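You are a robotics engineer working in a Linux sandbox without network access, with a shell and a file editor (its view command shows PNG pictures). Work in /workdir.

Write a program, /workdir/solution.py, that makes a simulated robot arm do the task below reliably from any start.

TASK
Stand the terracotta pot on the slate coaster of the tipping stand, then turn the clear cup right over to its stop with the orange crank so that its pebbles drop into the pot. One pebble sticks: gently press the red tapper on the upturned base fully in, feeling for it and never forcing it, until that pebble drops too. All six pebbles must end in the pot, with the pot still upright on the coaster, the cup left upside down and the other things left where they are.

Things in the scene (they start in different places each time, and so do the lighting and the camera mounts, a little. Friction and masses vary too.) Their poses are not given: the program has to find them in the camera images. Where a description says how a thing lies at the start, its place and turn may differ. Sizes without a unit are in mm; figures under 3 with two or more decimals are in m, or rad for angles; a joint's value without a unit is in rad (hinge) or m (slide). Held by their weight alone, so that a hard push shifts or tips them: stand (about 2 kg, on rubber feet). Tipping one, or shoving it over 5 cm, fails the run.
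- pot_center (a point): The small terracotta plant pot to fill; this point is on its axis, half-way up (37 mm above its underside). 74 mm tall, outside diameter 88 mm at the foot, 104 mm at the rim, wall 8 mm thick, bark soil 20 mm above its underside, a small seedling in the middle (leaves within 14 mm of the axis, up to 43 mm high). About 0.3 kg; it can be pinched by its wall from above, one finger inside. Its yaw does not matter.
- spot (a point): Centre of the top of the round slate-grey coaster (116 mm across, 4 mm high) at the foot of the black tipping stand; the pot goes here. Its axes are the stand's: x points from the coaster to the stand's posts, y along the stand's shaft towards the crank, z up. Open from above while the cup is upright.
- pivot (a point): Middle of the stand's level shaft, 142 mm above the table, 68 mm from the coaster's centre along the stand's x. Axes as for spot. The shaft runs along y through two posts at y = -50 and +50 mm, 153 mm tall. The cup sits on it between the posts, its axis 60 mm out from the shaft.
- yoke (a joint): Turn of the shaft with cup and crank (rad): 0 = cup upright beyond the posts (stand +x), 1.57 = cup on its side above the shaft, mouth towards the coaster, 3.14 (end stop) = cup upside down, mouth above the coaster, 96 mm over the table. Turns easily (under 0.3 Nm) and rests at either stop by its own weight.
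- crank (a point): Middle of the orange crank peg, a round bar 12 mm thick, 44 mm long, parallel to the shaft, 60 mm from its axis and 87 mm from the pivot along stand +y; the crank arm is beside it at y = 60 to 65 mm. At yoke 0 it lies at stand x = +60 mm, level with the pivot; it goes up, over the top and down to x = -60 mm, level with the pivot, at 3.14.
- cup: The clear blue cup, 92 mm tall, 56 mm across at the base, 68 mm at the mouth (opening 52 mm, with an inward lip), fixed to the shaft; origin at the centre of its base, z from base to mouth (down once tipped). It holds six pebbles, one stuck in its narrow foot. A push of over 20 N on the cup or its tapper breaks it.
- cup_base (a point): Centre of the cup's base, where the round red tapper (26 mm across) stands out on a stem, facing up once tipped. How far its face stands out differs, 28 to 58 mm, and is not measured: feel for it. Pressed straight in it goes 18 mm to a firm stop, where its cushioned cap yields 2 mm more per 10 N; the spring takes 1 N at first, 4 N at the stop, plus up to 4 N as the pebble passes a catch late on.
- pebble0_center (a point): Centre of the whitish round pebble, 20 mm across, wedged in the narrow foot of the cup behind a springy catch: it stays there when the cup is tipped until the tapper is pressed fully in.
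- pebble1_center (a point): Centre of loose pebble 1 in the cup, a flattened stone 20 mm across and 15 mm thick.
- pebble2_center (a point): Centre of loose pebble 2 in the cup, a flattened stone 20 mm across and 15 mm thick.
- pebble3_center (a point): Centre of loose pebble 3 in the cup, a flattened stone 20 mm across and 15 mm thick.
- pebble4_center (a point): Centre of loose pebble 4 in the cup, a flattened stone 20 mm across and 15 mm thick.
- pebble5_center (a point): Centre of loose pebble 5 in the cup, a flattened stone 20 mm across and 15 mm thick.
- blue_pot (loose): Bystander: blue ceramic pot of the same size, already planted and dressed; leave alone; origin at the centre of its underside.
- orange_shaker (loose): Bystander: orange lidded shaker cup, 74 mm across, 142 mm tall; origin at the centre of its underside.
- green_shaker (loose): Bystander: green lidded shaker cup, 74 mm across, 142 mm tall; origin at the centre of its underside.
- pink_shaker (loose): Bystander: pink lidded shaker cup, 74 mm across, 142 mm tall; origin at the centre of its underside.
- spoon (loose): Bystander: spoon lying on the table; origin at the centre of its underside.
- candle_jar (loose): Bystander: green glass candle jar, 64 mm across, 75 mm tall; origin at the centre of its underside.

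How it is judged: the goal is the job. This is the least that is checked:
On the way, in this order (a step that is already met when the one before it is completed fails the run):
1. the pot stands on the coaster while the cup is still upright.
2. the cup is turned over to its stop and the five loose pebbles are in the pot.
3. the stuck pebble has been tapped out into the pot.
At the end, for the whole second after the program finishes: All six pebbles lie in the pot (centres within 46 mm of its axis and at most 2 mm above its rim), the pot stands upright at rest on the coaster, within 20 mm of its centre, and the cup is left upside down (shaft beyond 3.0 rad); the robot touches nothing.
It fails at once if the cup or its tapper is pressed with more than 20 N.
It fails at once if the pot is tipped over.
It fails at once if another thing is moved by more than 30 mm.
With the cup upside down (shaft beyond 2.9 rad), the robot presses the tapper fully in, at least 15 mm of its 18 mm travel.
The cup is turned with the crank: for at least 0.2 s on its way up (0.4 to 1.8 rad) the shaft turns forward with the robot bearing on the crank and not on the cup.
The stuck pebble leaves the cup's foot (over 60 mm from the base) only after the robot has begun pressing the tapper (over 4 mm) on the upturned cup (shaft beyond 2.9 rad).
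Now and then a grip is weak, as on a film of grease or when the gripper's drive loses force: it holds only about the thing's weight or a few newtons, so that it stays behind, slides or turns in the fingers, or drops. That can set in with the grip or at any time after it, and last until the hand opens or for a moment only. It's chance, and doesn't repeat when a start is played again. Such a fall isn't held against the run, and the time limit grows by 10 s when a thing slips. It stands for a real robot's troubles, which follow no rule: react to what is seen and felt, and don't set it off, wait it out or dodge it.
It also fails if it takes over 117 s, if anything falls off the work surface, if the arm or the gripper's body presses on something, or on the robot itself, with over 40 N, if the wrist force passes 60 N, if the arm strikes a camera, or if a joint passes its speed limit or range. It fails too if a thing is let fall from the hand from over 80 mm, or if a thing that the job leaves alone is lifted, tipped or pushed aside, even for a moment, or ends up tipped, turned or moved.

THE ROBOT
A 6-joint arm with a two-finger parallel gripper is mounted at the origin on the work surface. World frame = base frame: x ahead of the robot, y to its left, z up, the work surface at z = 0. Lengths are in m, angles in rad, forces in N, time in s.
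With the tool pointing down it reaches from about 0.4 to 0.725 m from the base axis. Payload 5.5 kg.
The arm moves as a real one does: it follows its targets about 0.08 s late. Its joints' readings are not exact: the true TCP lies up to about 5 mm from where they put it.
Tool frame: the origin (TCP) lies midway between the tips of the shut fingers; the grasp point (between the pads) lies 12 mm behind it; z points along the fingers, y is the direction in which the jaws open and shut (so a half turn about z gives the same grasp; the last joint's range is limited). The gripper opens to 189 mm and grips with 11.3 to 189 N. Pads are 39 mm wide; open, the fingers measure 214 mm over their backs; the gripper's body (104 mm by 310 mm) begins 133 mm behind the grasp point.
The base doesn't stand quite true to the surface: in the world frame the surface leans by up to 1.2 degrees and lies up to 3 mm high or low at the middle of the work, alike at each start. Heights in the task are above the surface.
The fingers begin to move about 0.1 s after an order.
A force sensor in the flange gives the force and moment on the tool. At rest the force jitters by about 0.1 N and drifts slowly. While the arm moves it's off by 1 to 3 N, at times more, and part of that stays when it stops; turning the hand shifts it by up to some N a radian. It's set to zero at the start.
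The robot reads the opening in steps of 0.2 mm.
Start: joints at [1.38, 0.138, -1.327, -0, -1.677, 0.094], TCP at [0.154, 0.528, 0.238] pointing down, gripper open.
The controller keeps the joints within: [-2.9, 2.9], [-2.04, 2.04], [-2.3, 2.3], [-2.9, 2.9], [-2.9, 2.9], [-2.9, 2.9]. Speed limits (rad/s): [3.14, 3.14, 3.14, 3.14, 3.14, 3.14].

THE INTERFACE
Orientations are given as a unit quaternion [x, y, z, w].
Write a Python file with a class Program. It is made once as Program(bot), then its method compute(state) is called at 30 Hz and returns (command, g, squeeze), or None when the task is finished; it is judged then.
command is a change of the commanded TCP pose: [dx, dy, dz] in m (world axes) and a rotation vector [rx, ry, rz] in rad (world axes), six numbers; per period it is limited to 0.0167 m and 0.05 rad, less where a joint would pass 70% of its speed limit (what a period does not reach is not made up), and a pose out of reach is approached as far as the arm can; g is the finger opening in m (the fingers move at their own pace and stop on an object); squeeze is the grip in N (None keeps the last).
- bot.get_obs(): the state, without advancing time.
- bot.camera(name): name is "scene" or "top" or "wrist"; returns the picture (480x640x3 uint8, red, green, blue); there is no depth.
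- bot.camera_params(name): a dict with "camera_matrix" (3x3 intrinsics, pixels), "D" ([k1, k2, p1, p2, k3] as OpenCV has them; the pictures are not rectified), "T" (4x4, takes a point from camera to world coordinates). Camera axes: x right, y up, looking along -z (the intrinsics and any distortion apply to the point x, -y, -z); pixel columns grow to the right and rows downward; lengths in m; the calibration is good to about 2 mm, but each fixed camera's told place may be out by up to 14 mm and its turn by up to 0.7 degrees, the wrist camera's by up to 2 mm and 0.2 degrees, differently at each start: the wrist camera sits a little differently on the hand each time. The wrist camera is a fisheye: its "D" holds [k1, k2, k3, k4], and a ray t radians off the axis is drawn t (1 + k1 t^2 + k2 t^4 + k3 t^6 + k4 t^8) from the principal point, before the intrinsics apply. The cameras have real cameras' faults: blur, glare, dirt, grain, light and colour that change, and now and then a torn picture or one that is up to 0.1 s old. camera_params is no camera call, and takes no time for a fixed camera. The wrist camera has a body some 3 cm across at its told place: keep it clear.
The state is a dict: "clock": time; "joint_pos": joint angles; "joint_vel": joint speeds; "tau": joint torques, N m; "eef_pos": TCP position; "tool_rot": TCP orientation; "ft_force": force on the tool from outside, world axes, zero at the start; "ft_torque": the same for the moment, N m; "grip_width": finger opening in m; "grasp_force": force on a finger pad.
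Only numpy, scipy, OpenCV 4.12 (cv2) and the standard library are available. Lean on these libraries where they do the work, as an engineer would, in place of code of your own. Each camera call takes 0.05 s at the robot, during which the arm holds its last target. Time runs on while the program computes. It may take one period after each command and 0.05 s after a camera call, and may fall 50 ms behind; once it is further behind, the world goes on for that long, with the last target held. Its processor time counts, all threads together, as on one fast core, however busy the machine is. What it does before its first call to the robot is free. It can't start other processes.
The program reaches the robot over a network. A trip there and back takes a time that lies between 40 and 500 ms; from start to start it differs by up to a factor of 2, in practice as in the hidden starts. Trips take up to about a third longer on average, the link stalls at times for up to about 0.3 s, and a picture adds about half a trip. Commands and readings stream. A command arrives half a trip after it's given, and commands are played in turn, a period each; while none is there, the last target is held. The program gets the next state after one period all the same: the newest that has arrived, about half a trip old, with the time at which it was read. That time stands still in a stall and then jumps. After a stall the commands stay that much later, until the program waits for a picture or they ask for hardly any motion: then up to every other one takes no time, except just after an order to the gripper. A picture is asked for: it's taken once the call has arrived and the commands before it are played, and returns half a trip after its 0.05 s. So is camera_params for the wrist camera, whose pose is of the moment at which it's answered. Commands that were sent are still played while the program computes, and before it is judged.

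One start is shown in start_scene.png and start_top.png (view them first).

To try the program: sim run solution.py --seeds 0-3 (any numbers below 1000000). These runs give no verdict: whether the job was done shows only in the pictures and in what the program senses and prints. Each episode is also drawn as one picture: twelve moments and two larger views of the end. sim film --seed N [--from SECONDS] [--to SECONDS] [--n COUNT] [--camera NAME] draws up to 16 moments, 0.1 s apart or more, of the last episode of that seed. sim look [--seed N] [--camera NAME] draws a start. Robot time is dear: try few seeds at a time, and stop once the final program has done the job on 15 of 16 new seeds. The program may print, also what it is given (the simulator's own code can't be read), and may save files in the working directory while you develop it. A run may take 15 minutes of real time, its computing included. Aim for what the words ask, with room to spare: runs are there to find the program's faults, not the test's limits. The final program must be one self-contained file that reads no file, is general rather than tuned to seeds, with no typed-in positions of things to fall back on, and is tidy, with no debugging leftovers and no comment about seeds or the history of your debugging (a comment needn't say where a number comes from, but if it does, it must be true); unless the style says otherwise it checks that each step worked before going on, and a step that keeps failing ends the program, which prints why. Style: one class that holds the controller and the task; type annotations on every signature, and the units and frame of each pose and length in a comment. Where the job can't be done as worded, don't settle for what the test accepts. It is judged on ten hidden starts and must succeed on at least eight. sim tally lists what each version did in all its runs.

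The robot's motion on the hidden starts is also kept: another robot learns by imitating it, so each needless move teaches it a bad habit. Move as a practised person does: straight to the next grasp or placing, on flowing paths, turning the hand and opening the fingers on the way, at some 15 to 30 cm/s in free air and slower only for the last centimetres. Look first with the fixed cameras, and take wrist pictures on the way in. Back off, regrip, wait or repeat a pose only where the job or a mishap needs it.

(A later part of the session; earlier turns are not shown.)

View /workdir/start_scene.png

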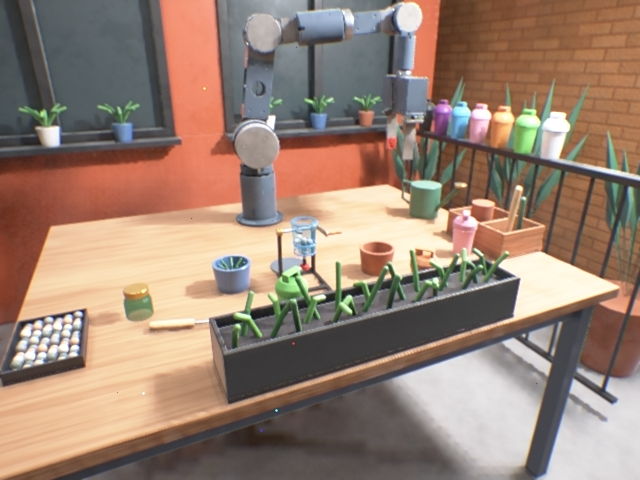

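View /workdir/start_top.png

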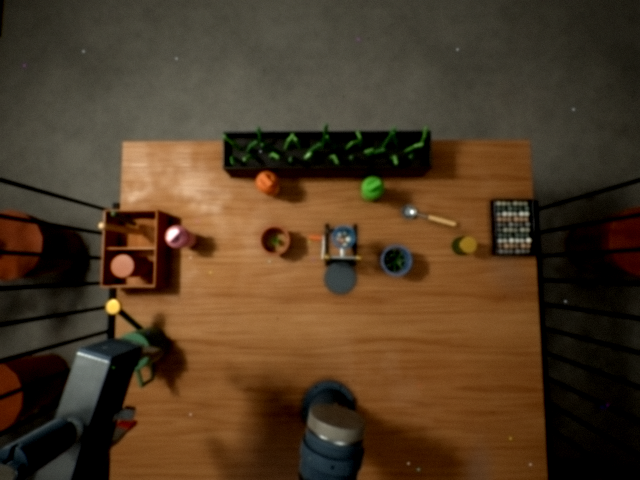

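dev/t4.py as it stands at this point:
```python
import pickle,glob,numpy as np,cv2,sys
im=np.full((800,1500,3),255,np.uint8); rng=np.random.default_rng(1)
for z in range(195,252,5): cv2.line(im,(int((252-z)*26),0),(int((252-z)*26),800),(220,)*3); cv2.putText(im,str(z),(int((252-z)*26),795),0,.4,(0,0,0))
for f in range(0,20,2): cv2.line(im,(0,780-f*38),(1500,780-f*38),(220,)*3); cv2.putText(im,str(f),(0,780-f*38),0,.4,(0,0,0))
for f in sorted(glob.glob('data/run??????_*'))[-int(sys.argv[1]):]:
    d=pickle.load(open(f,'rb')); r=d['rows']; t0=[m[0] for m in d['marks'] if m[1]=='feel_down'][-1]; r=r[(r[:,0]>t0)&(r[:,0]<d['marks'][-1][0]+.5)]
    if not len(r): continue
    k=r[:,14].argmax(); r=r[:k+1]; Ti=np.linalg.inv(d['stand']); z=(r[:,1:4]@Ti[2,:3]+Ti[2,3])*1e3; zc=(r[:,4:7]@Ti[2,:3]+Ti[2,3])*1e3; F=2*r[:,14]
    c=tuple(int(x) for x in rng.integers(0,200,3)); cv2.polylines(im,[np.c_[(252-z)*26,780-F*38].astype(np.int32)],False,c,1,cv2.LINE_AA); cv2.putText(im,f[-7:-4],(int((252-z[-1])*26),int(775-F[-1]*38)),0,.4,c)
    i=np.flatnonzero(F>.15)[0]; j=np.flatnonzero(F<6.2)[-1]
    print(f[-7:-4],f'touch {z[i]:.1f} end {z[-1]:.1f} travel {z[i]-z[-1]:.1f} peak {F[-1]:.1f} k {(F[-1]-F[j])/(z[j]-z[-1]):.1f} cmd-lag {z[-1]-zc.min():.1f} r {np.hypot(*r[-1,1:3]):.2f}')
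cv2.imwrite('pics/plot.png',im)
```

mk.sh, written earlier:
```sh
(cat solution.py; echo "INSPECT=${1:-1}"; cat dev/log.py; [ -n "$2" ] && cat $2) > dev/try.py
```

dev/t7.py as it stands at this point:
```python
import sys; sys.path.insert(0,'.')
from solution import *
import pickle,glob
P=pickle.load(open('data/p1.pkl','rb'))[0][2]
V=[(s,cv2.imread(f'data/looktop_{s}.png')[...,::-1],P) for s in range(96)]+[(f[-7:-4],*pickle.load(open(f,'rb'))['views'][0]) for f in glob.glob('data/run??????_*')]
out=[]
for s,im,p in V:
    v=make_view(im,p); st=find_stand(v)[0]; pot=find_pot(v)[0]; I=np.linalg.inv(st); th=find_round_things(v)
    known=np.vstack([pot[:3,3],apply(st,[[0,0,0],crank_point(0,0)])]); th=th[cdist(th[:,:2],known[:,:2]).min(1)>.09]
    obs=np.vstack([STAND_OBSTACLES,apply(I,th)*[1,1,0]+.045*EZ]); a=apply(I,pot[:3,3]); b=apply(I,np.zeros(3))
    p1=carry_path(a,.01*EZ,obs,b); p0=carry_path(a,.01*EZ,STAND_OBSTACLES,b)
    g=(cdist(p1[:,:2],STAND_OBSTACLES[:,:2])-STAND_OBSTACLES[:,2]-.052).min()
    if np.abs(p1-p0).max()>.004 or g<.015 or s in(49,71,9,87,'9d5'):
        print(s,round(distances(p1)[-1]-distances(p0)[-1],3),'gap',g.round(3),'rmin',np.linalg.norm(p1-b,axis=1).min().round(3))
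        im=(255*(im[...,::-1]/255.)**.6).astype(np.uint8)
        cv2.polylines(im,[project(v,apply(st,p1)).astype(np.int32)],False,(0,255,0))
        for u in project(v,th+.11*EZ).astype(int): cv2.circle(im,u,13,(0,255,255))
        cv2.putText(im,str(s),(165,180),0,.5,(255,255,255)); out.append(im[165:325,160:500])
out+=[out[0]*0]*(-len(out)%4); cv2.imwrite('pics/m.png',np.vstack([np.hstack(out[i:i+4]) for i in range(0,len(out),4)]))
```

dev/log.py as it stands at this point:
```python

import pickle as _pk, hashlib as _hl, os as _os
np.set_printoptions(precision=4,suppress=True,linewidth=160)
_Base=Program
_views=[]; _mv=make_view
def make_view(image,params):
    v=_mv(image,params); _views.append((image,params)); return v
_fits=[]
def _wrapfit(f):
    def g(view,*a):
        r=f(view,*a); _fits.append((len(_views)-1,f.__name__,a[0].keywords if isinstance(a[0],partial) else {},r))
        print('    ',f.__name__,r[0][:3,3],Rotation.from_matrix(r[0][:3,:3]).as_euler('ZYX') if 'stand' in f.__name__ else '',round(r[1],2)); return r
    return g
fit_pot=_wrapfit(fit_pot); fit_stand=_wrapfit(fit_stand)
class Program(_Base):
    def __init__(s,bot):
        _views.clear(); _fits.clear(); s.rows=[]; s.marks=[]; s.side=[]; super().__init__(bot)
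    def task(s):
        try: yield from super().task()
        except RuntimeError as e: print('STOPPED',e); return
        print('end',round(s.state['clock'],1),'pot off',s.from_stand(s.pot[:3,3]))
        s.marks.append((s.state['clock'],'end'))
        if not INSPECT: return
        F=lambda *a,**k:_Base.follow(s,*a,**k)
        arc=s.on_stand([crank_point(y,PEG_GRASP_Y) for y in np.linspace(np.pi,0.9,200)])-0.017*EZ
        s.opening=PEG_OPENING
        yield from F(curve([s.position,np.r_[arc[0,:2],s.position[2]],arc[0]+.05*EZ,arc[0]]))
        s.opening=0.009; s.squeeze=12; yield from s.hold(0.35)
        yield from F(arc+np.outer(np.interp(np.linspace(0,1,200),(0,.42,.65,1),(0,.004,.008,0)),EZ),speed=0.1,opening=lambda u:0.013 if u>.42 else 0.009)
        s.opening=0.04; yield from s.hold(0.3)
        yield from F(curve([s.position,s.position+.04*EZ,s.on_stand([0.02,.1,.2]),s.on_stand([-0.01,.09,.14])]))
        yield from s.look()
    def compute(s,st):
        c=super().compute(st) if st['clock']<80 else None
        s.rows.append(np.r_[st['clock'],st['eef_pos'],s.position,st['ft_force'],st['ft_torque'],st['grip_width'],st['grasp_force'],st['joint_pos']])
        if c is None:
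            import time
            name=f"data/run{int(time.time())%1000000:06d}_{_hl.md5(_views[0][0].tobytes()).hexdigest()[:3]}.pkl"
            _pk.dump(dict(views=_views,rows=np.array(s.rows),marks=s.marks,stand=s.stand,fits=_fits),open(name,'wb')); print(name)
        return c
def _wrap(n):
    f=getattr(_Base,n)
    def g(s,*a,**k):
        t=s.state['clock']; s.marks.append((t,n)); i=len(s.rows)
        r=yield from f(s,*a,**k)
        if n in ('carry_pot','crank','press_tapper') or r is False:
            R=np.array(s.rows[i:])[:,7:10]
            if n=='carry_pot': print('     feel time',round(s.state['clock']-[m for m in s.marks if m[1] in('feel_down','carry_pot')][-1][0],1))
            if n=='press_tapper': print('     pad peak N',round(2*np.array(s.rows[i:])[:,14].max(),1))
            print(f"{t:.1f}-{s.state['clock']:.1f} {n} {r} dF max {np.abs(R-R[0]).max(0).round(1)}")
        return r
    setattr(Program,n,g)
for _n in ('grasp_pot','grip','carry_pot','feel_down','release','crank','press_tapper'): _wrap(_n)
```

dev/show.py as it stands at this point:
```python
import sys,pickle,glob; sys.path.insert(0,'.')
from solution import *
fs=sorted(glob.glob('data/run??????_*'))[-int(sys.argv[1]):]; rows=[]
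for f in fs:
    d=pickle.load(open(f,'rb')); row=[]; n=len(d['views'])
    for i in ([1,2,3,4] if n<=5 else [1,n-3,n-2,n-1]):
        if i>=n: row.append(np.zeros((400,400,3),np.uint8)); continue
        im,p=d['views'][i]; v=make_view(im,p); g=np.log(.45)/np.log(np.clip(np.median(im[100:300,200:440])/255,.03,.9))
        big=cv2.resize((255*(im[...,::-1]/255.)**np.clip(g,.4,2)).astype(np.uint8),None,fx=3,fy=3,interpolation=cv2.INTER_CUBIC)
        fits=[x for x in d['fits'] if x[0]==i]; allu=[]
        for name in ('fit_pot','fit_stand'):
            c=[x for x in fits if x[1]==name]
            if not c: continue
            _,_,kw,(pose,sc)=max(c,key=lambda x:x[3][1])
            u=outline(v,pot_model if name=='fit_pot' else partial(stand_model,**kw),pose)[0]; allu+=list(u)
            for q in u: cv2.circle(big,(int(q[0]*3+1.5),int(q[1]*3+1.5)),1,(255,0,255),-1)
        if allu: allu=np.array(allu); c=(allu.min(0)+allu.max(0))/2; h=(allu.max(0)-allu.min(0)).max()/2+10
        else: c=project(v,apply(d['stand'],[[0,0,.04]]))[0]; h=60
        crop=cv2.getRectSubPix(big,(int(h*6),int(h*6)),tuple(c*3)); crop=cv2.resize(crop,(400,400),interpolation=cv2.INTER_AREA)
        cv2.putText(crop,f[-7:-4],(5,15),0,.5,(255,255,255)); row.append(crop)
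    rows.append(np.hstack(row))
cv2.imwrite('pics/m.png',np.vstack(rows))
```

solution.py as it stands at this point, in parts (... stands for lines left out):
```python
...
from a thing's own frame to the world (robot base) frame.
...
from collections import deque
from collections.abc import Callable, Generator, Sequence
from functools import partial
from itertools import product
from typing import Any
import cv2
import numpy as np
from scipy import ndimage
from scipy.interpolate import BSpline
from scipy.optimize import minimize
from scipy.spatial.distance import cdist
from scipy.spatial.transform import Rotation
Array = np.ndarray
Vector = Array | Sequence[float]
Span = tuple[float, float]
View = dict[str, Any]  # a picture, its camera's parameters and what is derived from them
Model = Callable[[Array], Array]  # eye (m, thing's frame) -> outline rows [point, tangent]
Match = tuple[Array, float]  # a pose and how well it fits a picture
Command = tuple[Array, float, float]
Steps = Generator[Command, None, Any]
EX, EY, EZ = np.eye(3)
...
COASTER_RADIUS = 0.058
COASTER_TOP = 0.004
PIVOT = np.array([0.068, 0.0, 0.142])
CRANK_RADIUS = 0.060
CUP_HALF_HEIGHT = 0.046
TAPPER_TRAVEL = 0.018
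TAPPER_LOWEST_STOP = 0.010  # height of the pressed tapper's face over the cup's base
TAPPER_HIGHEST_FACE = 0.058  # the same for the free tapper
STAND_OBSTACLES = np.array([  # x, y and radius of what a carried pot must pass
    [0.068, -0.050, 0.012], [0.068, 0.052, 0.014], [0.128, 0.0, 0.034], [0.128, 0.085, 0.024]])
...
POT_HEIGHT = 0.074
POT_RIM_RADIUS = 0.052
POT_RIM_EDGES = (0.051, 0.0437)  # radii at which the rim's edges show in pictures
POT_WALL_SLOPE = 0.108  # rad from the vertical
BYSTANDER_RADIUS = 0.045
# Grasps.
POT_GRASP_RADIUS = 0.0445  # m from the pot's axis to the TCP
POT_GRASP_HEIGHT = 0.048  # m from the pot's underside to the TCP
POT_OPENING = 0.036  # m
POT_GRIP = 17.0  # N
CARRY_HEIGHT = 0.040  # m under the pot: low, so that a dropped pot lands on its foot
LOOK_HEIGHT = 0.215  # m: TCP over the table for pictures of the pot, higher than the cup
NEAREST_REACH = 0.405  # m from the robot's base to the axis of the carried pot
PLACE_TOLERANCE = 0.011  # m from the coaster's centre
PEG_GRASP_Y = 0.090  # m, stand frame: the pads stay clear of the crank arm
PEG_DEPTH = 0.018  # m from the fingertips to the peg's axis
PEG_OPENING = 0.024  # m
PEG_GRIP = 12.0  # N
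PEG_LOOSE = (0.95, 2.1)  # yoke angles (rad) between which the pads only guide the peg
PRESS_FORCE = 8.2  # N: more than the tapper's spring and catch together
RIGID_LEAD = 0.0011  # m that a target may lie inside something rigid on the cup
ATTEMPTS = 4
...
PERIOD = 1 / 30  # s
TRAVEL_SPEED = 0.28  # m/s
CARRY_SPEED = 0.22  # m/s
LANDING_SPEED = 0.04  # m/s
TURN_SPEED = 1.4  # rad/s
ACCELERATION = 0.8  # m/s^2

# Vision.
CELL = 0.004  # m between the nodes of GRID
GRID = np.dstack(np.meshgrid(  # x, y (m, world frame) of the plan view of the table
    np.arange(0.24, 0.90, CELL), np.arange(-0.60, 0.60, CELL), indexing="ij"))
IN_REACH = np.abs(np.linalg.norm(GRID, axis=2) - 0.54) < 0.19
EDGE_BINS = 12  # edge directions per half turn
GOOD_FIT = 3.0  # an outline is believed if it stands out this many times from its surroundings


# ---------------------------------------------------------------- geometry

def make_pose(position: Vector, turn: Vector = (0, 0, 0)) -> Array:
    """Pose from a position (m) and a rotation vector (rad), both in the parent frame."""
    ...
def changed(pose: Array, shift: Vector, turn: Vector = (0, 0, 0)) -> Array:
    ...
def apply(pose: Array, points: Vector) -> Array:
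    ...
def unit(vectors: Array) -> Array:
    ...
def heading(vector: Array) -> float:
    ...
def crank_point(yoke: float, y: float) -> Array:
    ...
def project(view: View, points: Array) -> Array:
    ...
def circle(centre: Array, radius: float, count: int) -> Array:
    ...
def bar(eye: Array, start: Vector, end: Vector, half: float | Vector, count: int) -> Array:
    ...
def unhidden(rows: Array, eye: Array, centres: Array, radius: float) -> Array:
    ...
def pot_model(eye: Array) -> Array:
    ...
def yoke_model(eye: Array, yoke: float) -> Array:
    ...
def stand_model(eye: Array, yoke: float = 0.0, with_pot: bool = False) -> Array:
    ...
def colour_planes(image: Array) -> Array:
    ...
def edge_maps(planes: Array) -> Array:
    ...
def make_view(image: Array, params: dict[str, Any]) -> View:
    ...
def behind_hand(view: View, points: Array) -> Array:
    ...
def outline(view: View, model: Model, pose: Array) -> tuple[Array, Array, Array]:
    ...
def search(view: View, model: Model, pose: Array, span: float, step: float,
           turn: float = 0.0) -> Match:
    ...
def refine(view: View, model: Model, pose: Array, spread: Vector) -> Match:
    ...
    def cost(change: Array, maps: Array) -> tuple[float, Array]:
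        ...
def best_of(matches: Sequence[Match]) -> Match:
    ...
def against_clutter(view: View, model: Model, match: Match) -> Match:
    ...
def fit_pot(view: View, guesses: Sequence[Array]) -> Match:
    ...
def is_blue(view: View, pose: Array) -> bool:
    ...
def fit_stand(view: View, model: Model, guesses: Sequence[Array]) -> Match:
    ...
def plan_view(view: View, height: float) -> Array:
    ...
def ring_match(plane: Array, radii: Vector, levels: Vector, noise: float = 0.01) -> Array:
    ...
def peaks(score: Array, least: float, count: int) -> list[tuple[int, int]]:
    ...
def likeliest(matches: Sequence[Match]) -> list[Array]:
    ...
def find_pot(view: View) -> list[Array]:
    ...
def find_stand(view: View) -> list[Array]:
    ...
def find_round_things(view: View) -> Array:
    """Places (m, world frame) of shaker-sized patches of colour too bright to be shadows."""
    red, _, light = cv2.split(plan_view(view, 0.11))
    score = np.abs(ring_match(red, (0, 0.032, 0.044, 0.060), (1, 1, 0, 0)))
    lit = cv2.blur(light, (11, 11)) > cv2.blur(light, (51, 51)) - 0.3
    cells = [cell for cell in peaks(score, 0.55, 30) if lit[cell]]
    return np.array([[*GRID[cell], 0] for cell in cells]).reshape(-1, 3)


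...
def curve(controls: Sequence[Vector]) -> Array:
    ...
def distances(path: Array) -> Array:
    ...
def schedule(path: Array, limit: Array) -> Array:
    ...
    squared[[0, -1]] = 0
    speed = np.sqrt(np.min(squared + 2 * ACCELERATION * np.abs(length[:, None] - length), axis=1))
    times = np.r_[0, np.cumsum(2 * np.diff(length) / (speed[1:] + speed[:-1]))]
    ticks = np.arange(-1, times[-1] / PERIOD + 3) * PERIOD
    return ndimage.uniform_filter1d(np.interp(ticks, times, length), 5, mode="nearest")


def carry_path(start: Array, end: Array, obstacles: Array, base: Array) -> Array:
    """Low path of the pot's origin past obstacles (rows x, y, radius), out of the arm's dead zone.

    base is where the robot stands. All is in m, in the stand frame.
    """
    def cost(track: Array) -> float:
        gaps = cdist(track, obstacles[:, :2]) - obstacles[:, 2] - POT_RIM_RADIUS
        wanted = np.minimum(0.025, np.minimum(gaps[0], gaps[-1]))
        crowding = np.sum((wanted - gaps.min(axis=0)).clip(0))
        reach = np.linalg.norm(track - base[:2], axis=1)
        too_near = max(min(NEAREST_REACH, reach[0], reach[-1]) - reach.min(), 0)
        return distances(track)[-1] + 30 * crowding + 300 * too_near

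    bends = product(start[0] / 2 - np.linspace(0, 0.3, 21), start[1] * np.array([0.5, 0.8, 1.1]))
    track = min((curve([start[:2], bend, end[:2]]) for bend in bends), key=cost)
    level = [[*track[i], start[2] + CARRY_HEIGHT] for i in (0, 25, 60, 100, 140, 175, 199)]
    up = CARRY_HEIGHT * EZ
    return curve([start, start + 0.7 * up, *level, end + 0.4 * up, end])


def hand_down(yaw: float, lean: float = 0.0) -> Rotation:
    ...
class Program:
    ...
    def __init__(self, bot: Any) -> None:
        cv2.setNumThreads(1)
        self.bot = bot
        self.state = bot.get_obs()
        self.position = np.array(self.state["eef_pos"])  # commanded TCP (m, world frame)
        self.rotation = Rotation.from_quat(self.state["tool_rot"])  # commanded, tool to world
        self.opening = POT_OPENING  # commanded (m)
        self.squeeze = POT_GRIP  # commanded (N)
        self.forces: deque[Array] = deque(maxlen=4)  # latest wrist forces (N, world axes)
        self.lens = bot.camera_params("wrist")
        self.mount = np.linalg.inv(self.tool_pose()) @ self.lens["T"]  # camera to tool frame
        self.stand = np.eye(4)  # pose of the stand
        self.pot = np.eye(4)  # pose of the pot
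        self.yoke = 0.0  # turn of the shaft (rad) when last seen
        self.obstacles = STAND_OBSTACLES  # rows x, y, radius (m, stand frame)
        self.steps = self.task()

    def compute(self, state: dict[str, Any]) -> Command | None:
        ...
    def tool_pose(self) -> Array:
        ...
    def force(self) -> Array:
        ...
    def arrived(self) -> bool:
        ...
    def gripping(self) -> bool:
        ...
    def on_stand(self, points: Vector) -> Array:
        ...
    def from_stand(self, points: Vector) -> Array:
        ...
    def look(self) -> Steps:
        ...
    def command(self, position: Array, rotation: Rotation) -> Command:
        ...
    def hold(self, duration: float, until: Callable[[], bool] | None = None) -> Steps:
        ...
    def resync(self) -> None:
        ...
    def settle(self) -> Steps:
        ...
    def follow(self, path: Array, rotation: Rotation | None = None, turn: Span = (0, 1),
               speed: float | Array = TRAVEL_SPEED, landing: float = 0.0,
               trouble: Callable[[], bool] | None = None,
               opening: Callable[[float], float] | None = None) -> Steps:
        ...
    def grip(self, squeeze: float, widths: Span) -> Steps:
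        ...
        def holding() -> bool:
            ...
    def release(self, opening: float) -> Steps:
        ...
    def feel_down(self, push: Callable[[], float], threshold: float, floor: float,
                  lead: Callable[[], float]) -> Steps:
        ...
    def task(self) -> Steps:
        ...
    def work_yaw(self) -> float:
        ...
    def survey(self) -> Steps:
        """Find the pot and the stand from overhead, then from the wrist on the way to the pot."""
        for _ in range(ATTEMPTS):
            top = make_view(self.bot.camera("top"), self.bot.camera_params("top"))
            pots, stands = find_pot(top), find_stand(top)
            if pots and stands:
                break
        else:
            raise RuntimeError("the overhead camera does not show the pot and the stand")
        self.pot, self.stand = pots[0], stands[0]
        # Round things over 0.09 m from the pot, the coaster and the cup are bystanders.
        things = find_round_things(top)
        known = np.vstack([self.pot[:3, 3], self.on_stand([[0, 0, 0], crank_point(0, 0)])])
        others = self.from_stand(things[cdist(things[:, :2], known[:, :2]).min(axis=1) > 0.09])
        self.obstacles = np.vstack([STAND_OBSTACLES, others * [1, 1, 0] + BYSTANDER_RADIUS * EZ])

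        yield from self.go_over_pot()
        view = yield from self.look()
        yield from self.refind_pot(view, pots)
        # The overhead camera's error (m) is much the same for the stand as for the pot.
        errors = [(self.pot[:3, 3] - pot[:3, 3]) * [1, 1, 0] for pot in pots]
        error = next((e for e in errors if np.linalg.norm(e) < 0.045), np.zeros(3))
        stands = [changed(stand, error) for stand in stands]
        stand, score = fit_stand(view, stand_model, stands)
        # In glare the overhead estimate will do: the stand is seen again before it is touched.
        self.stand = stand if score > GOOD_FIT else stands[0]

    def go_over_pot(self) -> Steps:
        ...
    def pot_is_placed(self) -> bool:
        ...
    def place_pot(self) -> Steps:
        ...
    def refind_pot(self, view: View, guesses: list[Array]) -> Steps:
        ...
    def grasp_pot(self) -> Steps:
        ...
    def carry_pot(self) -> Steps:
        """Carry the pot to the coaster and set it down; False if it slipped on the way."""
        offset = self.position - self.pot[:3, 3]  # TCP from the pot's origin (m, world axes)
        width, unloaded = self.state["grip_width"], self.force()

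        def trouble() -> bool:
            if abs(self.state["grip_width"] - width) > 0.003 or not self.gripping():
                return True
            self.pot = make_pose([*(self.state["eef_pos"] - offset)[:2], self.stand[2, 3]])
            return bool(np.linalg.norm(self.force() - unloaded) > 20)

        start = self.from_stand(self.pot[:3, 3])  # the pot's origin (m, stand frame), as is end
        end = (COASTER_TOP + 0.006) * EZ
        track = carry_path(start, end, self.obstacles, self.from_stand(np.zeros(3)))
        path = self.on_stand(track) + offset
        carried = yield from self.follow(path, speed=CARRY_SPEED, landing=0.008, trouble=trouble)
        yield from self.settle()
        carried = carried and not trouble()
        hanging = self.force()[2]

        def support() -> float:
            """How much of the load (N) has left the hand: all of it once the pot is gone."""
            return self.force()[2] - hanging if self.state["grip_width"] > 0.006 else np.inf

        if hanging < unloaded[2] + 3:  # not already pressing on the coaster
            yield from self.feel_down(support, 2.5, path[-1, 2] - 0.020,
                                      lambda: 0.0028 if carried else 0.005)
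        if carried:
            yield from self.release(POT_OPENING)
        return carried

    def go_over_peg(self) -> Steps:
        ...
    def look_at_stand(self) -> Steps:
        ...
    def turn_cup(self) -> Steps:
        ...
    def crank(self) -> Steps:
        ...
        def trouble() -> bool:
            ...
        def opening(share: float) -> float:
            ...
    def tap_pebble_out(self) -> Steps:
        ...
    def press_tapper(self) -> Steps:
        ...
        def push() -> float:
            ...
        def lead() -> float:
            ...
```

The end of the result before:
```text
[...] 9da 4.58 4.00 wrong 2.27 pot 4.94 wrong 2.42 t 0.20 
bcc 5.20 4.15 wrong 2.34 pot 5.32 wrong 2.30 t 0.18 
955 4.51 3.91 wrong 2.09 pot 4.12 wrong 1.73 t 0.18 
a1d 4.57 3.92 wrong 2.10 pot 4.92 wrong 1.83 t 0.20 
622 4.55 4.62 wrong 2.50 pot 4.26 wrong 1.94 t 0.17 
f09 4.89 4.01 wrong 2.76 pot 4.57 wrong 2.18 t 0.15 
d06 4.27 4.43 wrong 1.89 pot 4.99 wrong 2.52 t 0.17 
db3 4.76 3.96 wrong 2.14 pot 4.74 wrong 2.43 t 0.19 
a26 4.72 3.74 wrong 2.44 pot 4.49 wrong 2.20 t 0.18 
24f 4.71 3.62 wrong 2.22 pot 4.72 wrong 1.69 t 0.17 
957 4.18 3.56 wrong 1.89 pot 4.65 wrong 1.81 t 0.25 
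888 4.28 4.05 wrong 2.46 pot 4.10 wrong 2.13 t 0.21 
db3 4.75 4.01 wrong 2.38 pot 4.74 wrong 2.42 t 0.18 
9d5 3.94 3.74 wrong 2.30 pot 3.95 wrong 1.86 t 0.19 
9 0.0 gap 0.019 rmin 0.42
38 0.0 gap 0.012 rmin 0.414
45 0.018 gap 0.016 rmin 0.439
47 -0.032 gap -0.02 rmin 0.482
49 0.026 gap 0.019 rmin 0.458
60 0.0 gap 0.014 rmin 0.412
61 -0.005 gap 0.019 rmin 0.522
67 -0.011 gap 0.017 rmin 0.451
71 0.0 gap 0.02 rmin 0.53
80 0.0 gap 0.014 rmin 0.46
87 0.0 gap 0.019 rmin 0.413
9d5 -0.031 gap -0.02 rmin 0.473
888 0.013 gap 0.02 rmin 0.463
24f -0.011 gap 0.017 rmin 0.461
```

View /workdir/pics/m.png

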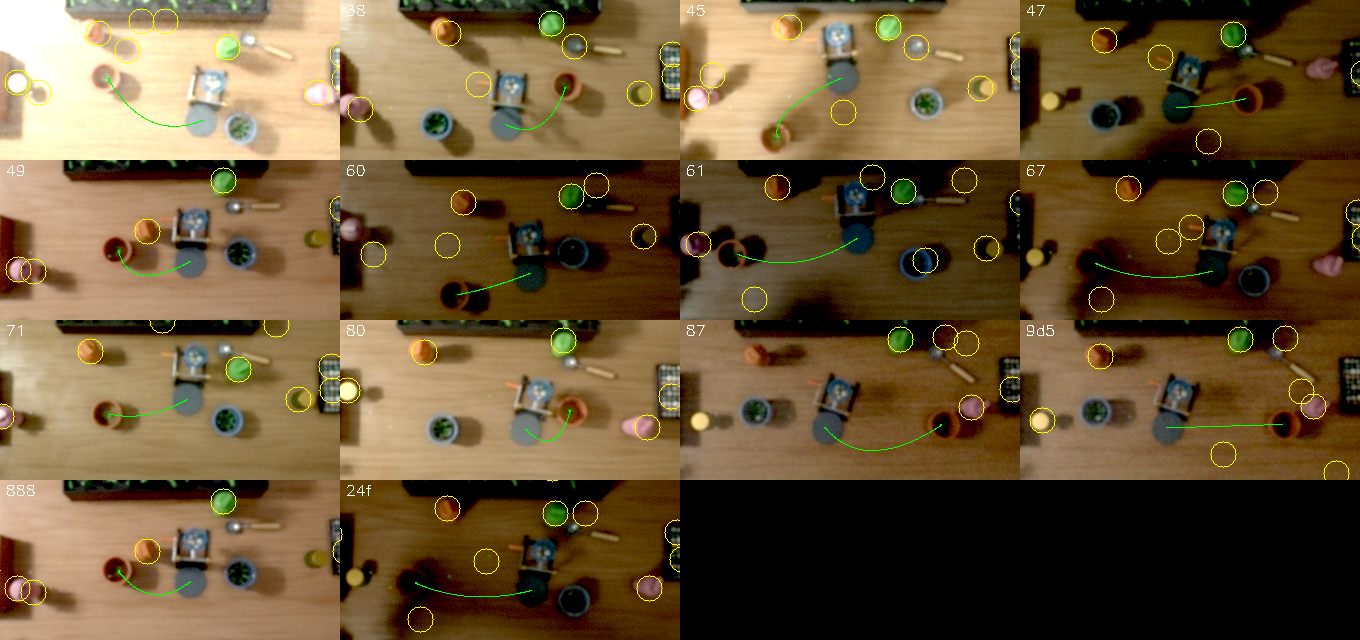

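```bash
cd /workdir; python3 - <<'E'
s=open('solution.py').read()
def rep(a,b):
    global s
    assert s.count(a)==1,a
    s=s.replace(a,b)
def between(a,b,new):
    global s
    i=s.index(a); j=s.index(b,i) if b else len(s); s=s[:i]+new+s[j:]
rep("GOOD_FIT = 3.0","GOOD_FIT = 2.8")
rep("(0, 0.032, 0.044, 0.060), (1, 1, 0, 0)))","(0, 0.032, 0.044, 0.060), (1, 1, 0, 0), 0.04))")
rep("peaks(score, 0.55, 30)","peaks(score, 0.45, 30)")
between("def carry_path","    track = min",'''def carry_path(start: Array, end: Array, bystanders: Array, base: Array) -> Array:
    """Low path of the pot's origin that clears the stand, the arm's dead zone and bystanders.

    bystanders has rows x, y, radius; base is where the robot stands. All in m, stand frame.
    """
    def crowding(track: Array, things: Array, margin: float) -> float:
        """By how much (m) the pot comes nearer to things than margin, or than at its ends."""
        gaps = cdist(track, things[:, :2]) - things[:, 2] - POT_RIM_RADIUS
        wanted = np.minimum(margin, np.minimum(gaps[0], gaps[-1]))
        return float(np.sum((wanted - gaps.min(axis=0)).clip(0)))

    def cost(track: Array) -> float:
        certain = np.vstack([STAND_OBSTACLES, [*base[:2], DEAD_ZONE]])
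        return (distances(track)[-1] + 300 * crowding(track, certain, 0.018)
                + 20 * crowding(track, bystanders, 0.025))

    bends = product(start[0] / 2 - np.linspace(0, 0.3, 21), start[1] * np.linspace(0.3, 1.2, 4))
''')
rep("NEAREST_REACH = 0.405  # m from the robot's base to the axis of the carried pot\n","DEAD_ZONE = 0.335  # m round the robot's base, where the elbow cannot carry the pot\n")
rep("self.obstacles = STAND_OBSTACLES  #","self.bystanders = np.empty((0, 3))  #")
rep("self.obstacles = np.vstack([STAND_OBSTACLES, others * [1, 1, 0] + BYSTANDER_RADIUS * EZ])","self.bystanders = np.c_[others[:, :2], np.full(len(others), BYSTANDER_RADIUS)]")
rep("self.obstacles,","self.bystanders,")
open('solution.py','w').write(s)
s=open('dev/t7.py').read()
s=s.replace("np.vstack([STAND_OBSTACLES,apply(I,th)*[1,1,0]+.045*EZ])","apply(I,th)*[1,1,0]+.045*EZ").replace("EZ,STAND_OBSTACLES,b)","EZ,np.empty((0,3)),b)").replace("g<.015 or s in(49,71,9,87,'9d5')","g<.013 or s in(47,38,49,71,9,87,90,2,48,'9d5')")
open('dev/t7.py','w').write(s)
s=open('dev/log.py').read()
s=s.replace("        F=lambda","""        if SIDE:
            y=heading(s.stand[:3,0]); s.opening=.12
            yield from _Base.follow(s,curve([s.position,s.on_stand([-0.03,0,0.33]),s.on_stand([-0.2,0,0.3]),s.on_stand([-0.15,0,0.12])]),Rotation.from_euler('ZXY',[y,np.pi,0.6]))
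            yield from s.look(); return
        F=lambda""").replace("import pickle as _pk","SIDE=INSPECT==2\nimport pickle as _pk")
open('dev/log.py','w').write(s)
E
awk 'length>100' solution.py; python3 dev/t7.py; cp pics/m.png pics/m2.png; sh dev/mk.sh 2; sim run dev/try.py --seeds 49,87 | grep -v drawn; python3 dev/t4.py 2; sed -i 's/\[\[0,0,.04\]\]))\[0\]; h=60/[[0,0,.11]]))[0]; h=75/' dev/show.py; python3 dev/show.py 2
```

View /workdir/pics/m2.png

View /workdir/pics/m.png

```text
2 0.0 gap 0.017 rmin 0.439
9 0.0 gap 0.019 rmin 0.436
38 0.0 gap 0.014 rmin 0.41
47 0.0 gap 0.016 rmin 0.453
48 0.0 gap 0.018 rmin 0.439
49 0.028 gap 0.02 rmin 0.461
67 0.009 gap 0.02 rmin 0.436
71 0.0 gap 0.018 rmin 0.549
87 0.0 gap 0.016 rmin 0.441
90 0.0 gap 0.018 rmin 0.47
9d5 0.0 gap 0.017 rmin 0.43
888 0.022 gap 0.019 rmin 0.471
24f 0.006 gap 0.02 rmin 0.452
seed 49: ran (32.4 s, 0.78 s of it while the program computed)
  peaks (forces smoothed over 0.04 s; joint_speed as a share of its limit): {'wrist_N': 14.62, 'joint_speed': 0.7}
  printed:
         fit_pot [ 0.5517  0.1777 -0.0064]  4.08
         fit_stand [ 0.5085 -0.0815 -0.0012] [-0.079  -0.0143  0.0174] 4.35
         feel time 4.2
    5.8-12.6 carry_pot True dF max [3.7 3.8 7.2]
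         fit_stand [ 0.5088 -0.0827  0.0008] [-0.0787 -0.0108  0.0153] 3.94
         fit_pot [ 0.5071 -0.0814  0.0041]  4.61
    14.8-19.3 crank None dF max [11.3  4.6 12.3]
         fit_stand [ 0.5065 -0.0835  0.0029] [-0.0861 -0.0148  0.0192] 4.32
         pad peak N 9.0
    20.8-28.6 press_tapper True dF max [5.7 2.7 7.4]
    Done: the pot is on the coaster, the cup is turned and the tapper was pressed home.
    end 28.6 pot off [0.0005 0.0022 0.0012]
    data/run219533_888.pkl
seed 87: ran (29.97 s, 0.75 s of it while the program computed)
  peaks (forces smoothed over 0.04 s; joint_speed as a share of its limit): {'wrist_N': 17.31, 'joint_speed': 0.45}
  printed:
         fit_pot [ 0.4831 -0.3601 -0.0041]  3.95
         fit_stand [0.4772 0.0441 0.0001] [-0.3568 -0.0021  0.0117] 3.94
         feel time 1.0
    7.5-11.8 carry_pot True dF max [ 3.5  3.4 12.5]
         fit_stand [0.4794 0.048  0.0006] [-0.3664 -0.0001  0.0182] 3.86
         fit_pot [0.478  0.0457 0.0041]  4.18
    13.9-18.4 crank None dF max [15.3  9.7 11.3]
         fit_stand [0.4778 0.0467 0.0026] [-0.3609 -0.0022  0.0237] 3.22
         pad peak N 9.5
    19.9-26.2 press_tapper True dF max [7.8 3.  8.4]
    Done: the pot is on the coaster, the cup is turned and the tapper was pressed home.
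    end 26.2 pot off [ 0.0006 -0.0008  0.0015]
    data/run219495_9d5.pkl
2 run
9d5 touch 234.6 end 214.3 travel 20.3 peak 9.5 k 3.9 cmd-lag 0.6 r 0.48
888 touch 215.4 end 198.4 travel 17.0 peak 9.0 k 28.7 cmd-lag 0.9 r 0.52
```

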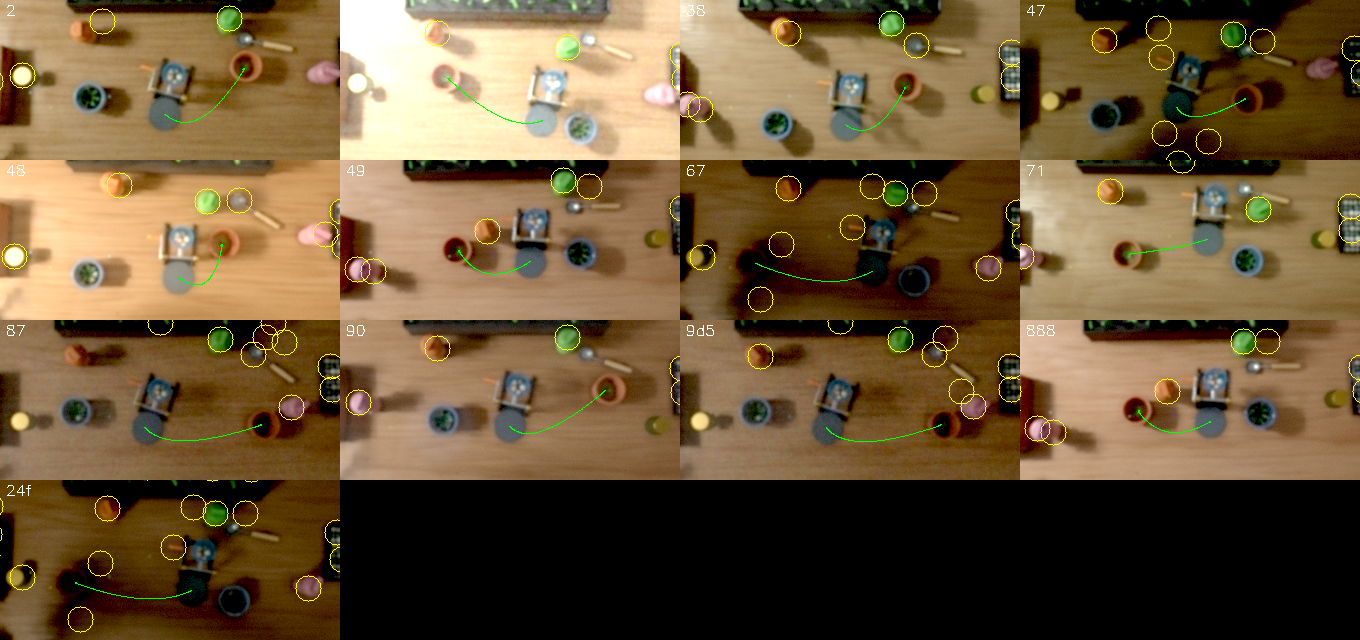

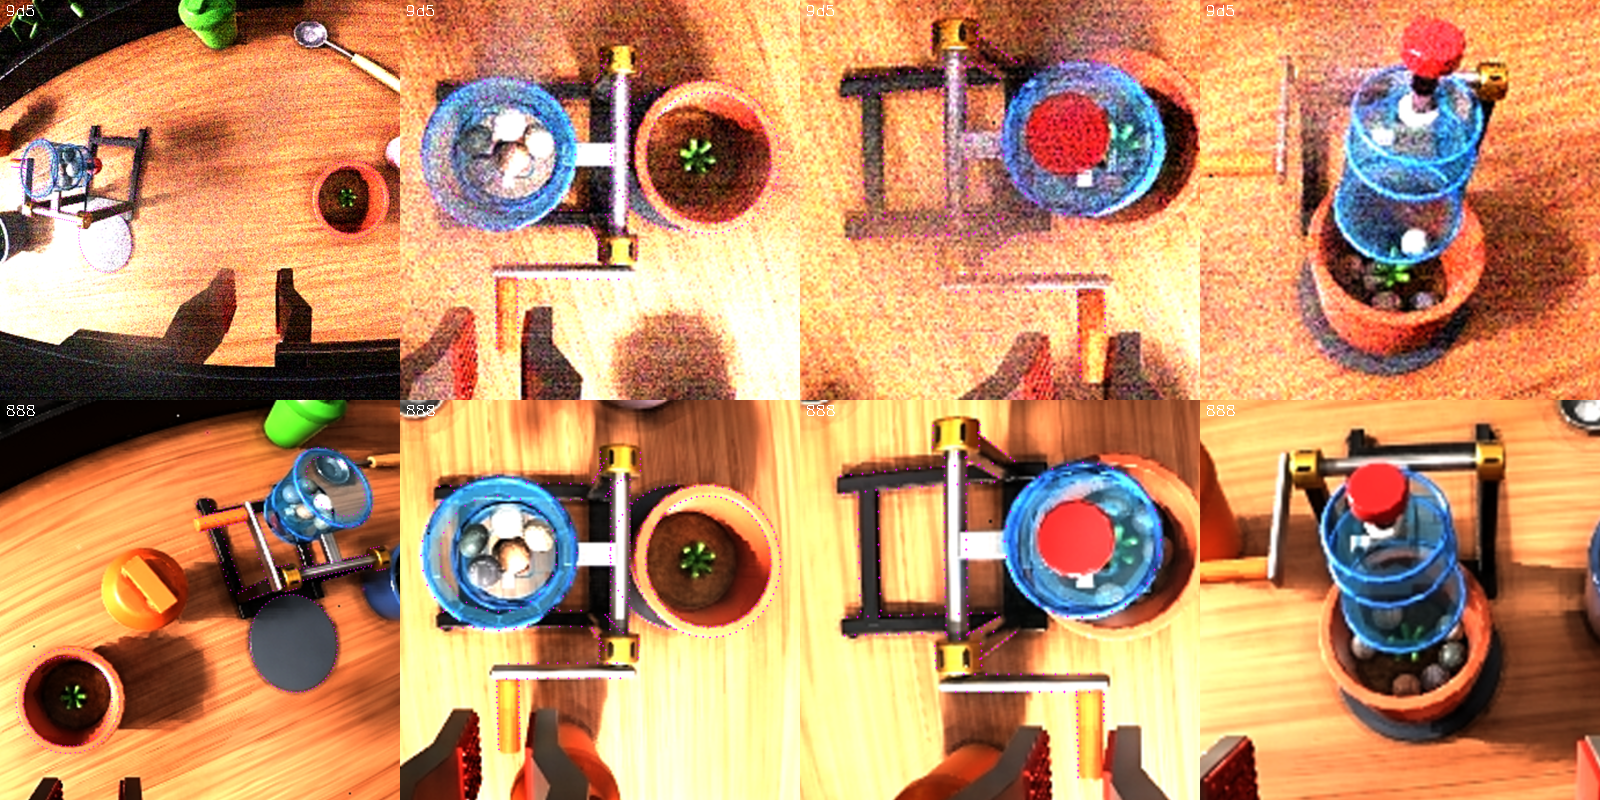

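```bash
cd /workdir; python3 - <<'E'
import pickle,glob,numpy as np,cv2
o=[]
for f in sorted(glob.glob('data/run??????_*'))[3:]:
    d=pickle.load(open(f,'rb')); r=d['rows']; M=d['marks']; names=[m[1] for m in M]
    if names.count('carry_pot')!=1: continue
    pot=[x for x in d['fits'] if x[0]<=2 and 'pot' in x[1] and x[3][0][2,3]<1][0][3][0]; st=[x for x in d['fits'] if 'stand' in x[1]][0][3][0]
    t0=M[names.index('carry_pot')][0]; t1=M[names.index('release')][0]; z0=np.interp(t0,r[:,0],r[:,3]); z1=np.interp(t1,r[:,0],r[:,3]); p0=np.array([np.interp(t0,r[:,0],r[:,k]) for k in (1,2)])
    zp=st[2,3]-st[:2,2]@(p0+.0445*st[:2,0]-st[:2,3]); zf=z0-.048
    o.append([(z1-z0-.004-(st[2,3]-zf))*1e3,(z1-z0-.004-(st[2,3]-zp))*1e3])
print(np.round(o,1).T,np.mean(o,0),np.std(o,0))
ims=[]
for f in ('data/run219533_888.pkl','data/run217670_d70.pkl'):
    import sys; sys.path.insert(0,'.'); from solution import project,apply
    d=pickle.load(open(f,'rb')); im,p=d['views'][-1]; c=project(p,apply(d['stand'],[[.008,0,.16]]))[0]
    ims.append(cv2.resize(cv2.getRectSubPix(im[...,::-1].copy(),(100,120),tuple(c)),None,fx=6,fy=6,interpolation=cv2.INTER_CUBIC))
cv2.imwrite('pics/m.png',np.hstack(ims))
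E
```

View /workdir/pics/m.png

```text
[[ 3.9  4.3  4.8  3.3  3.9  5.5 -2.   7.   7.   2.8  1.   3.7 -1.4  6.9
   4.9  4.  -8. ]
 [ 0.5  0.5  0.8  0.3  3.8  3.8  1.1  0.9  1.8  1.2 -1.9  7.4  1.3  1.8
   4.1  3.1  1.4]] [3.03885303 1.87017726] [3.71441452 2.01269808]
```

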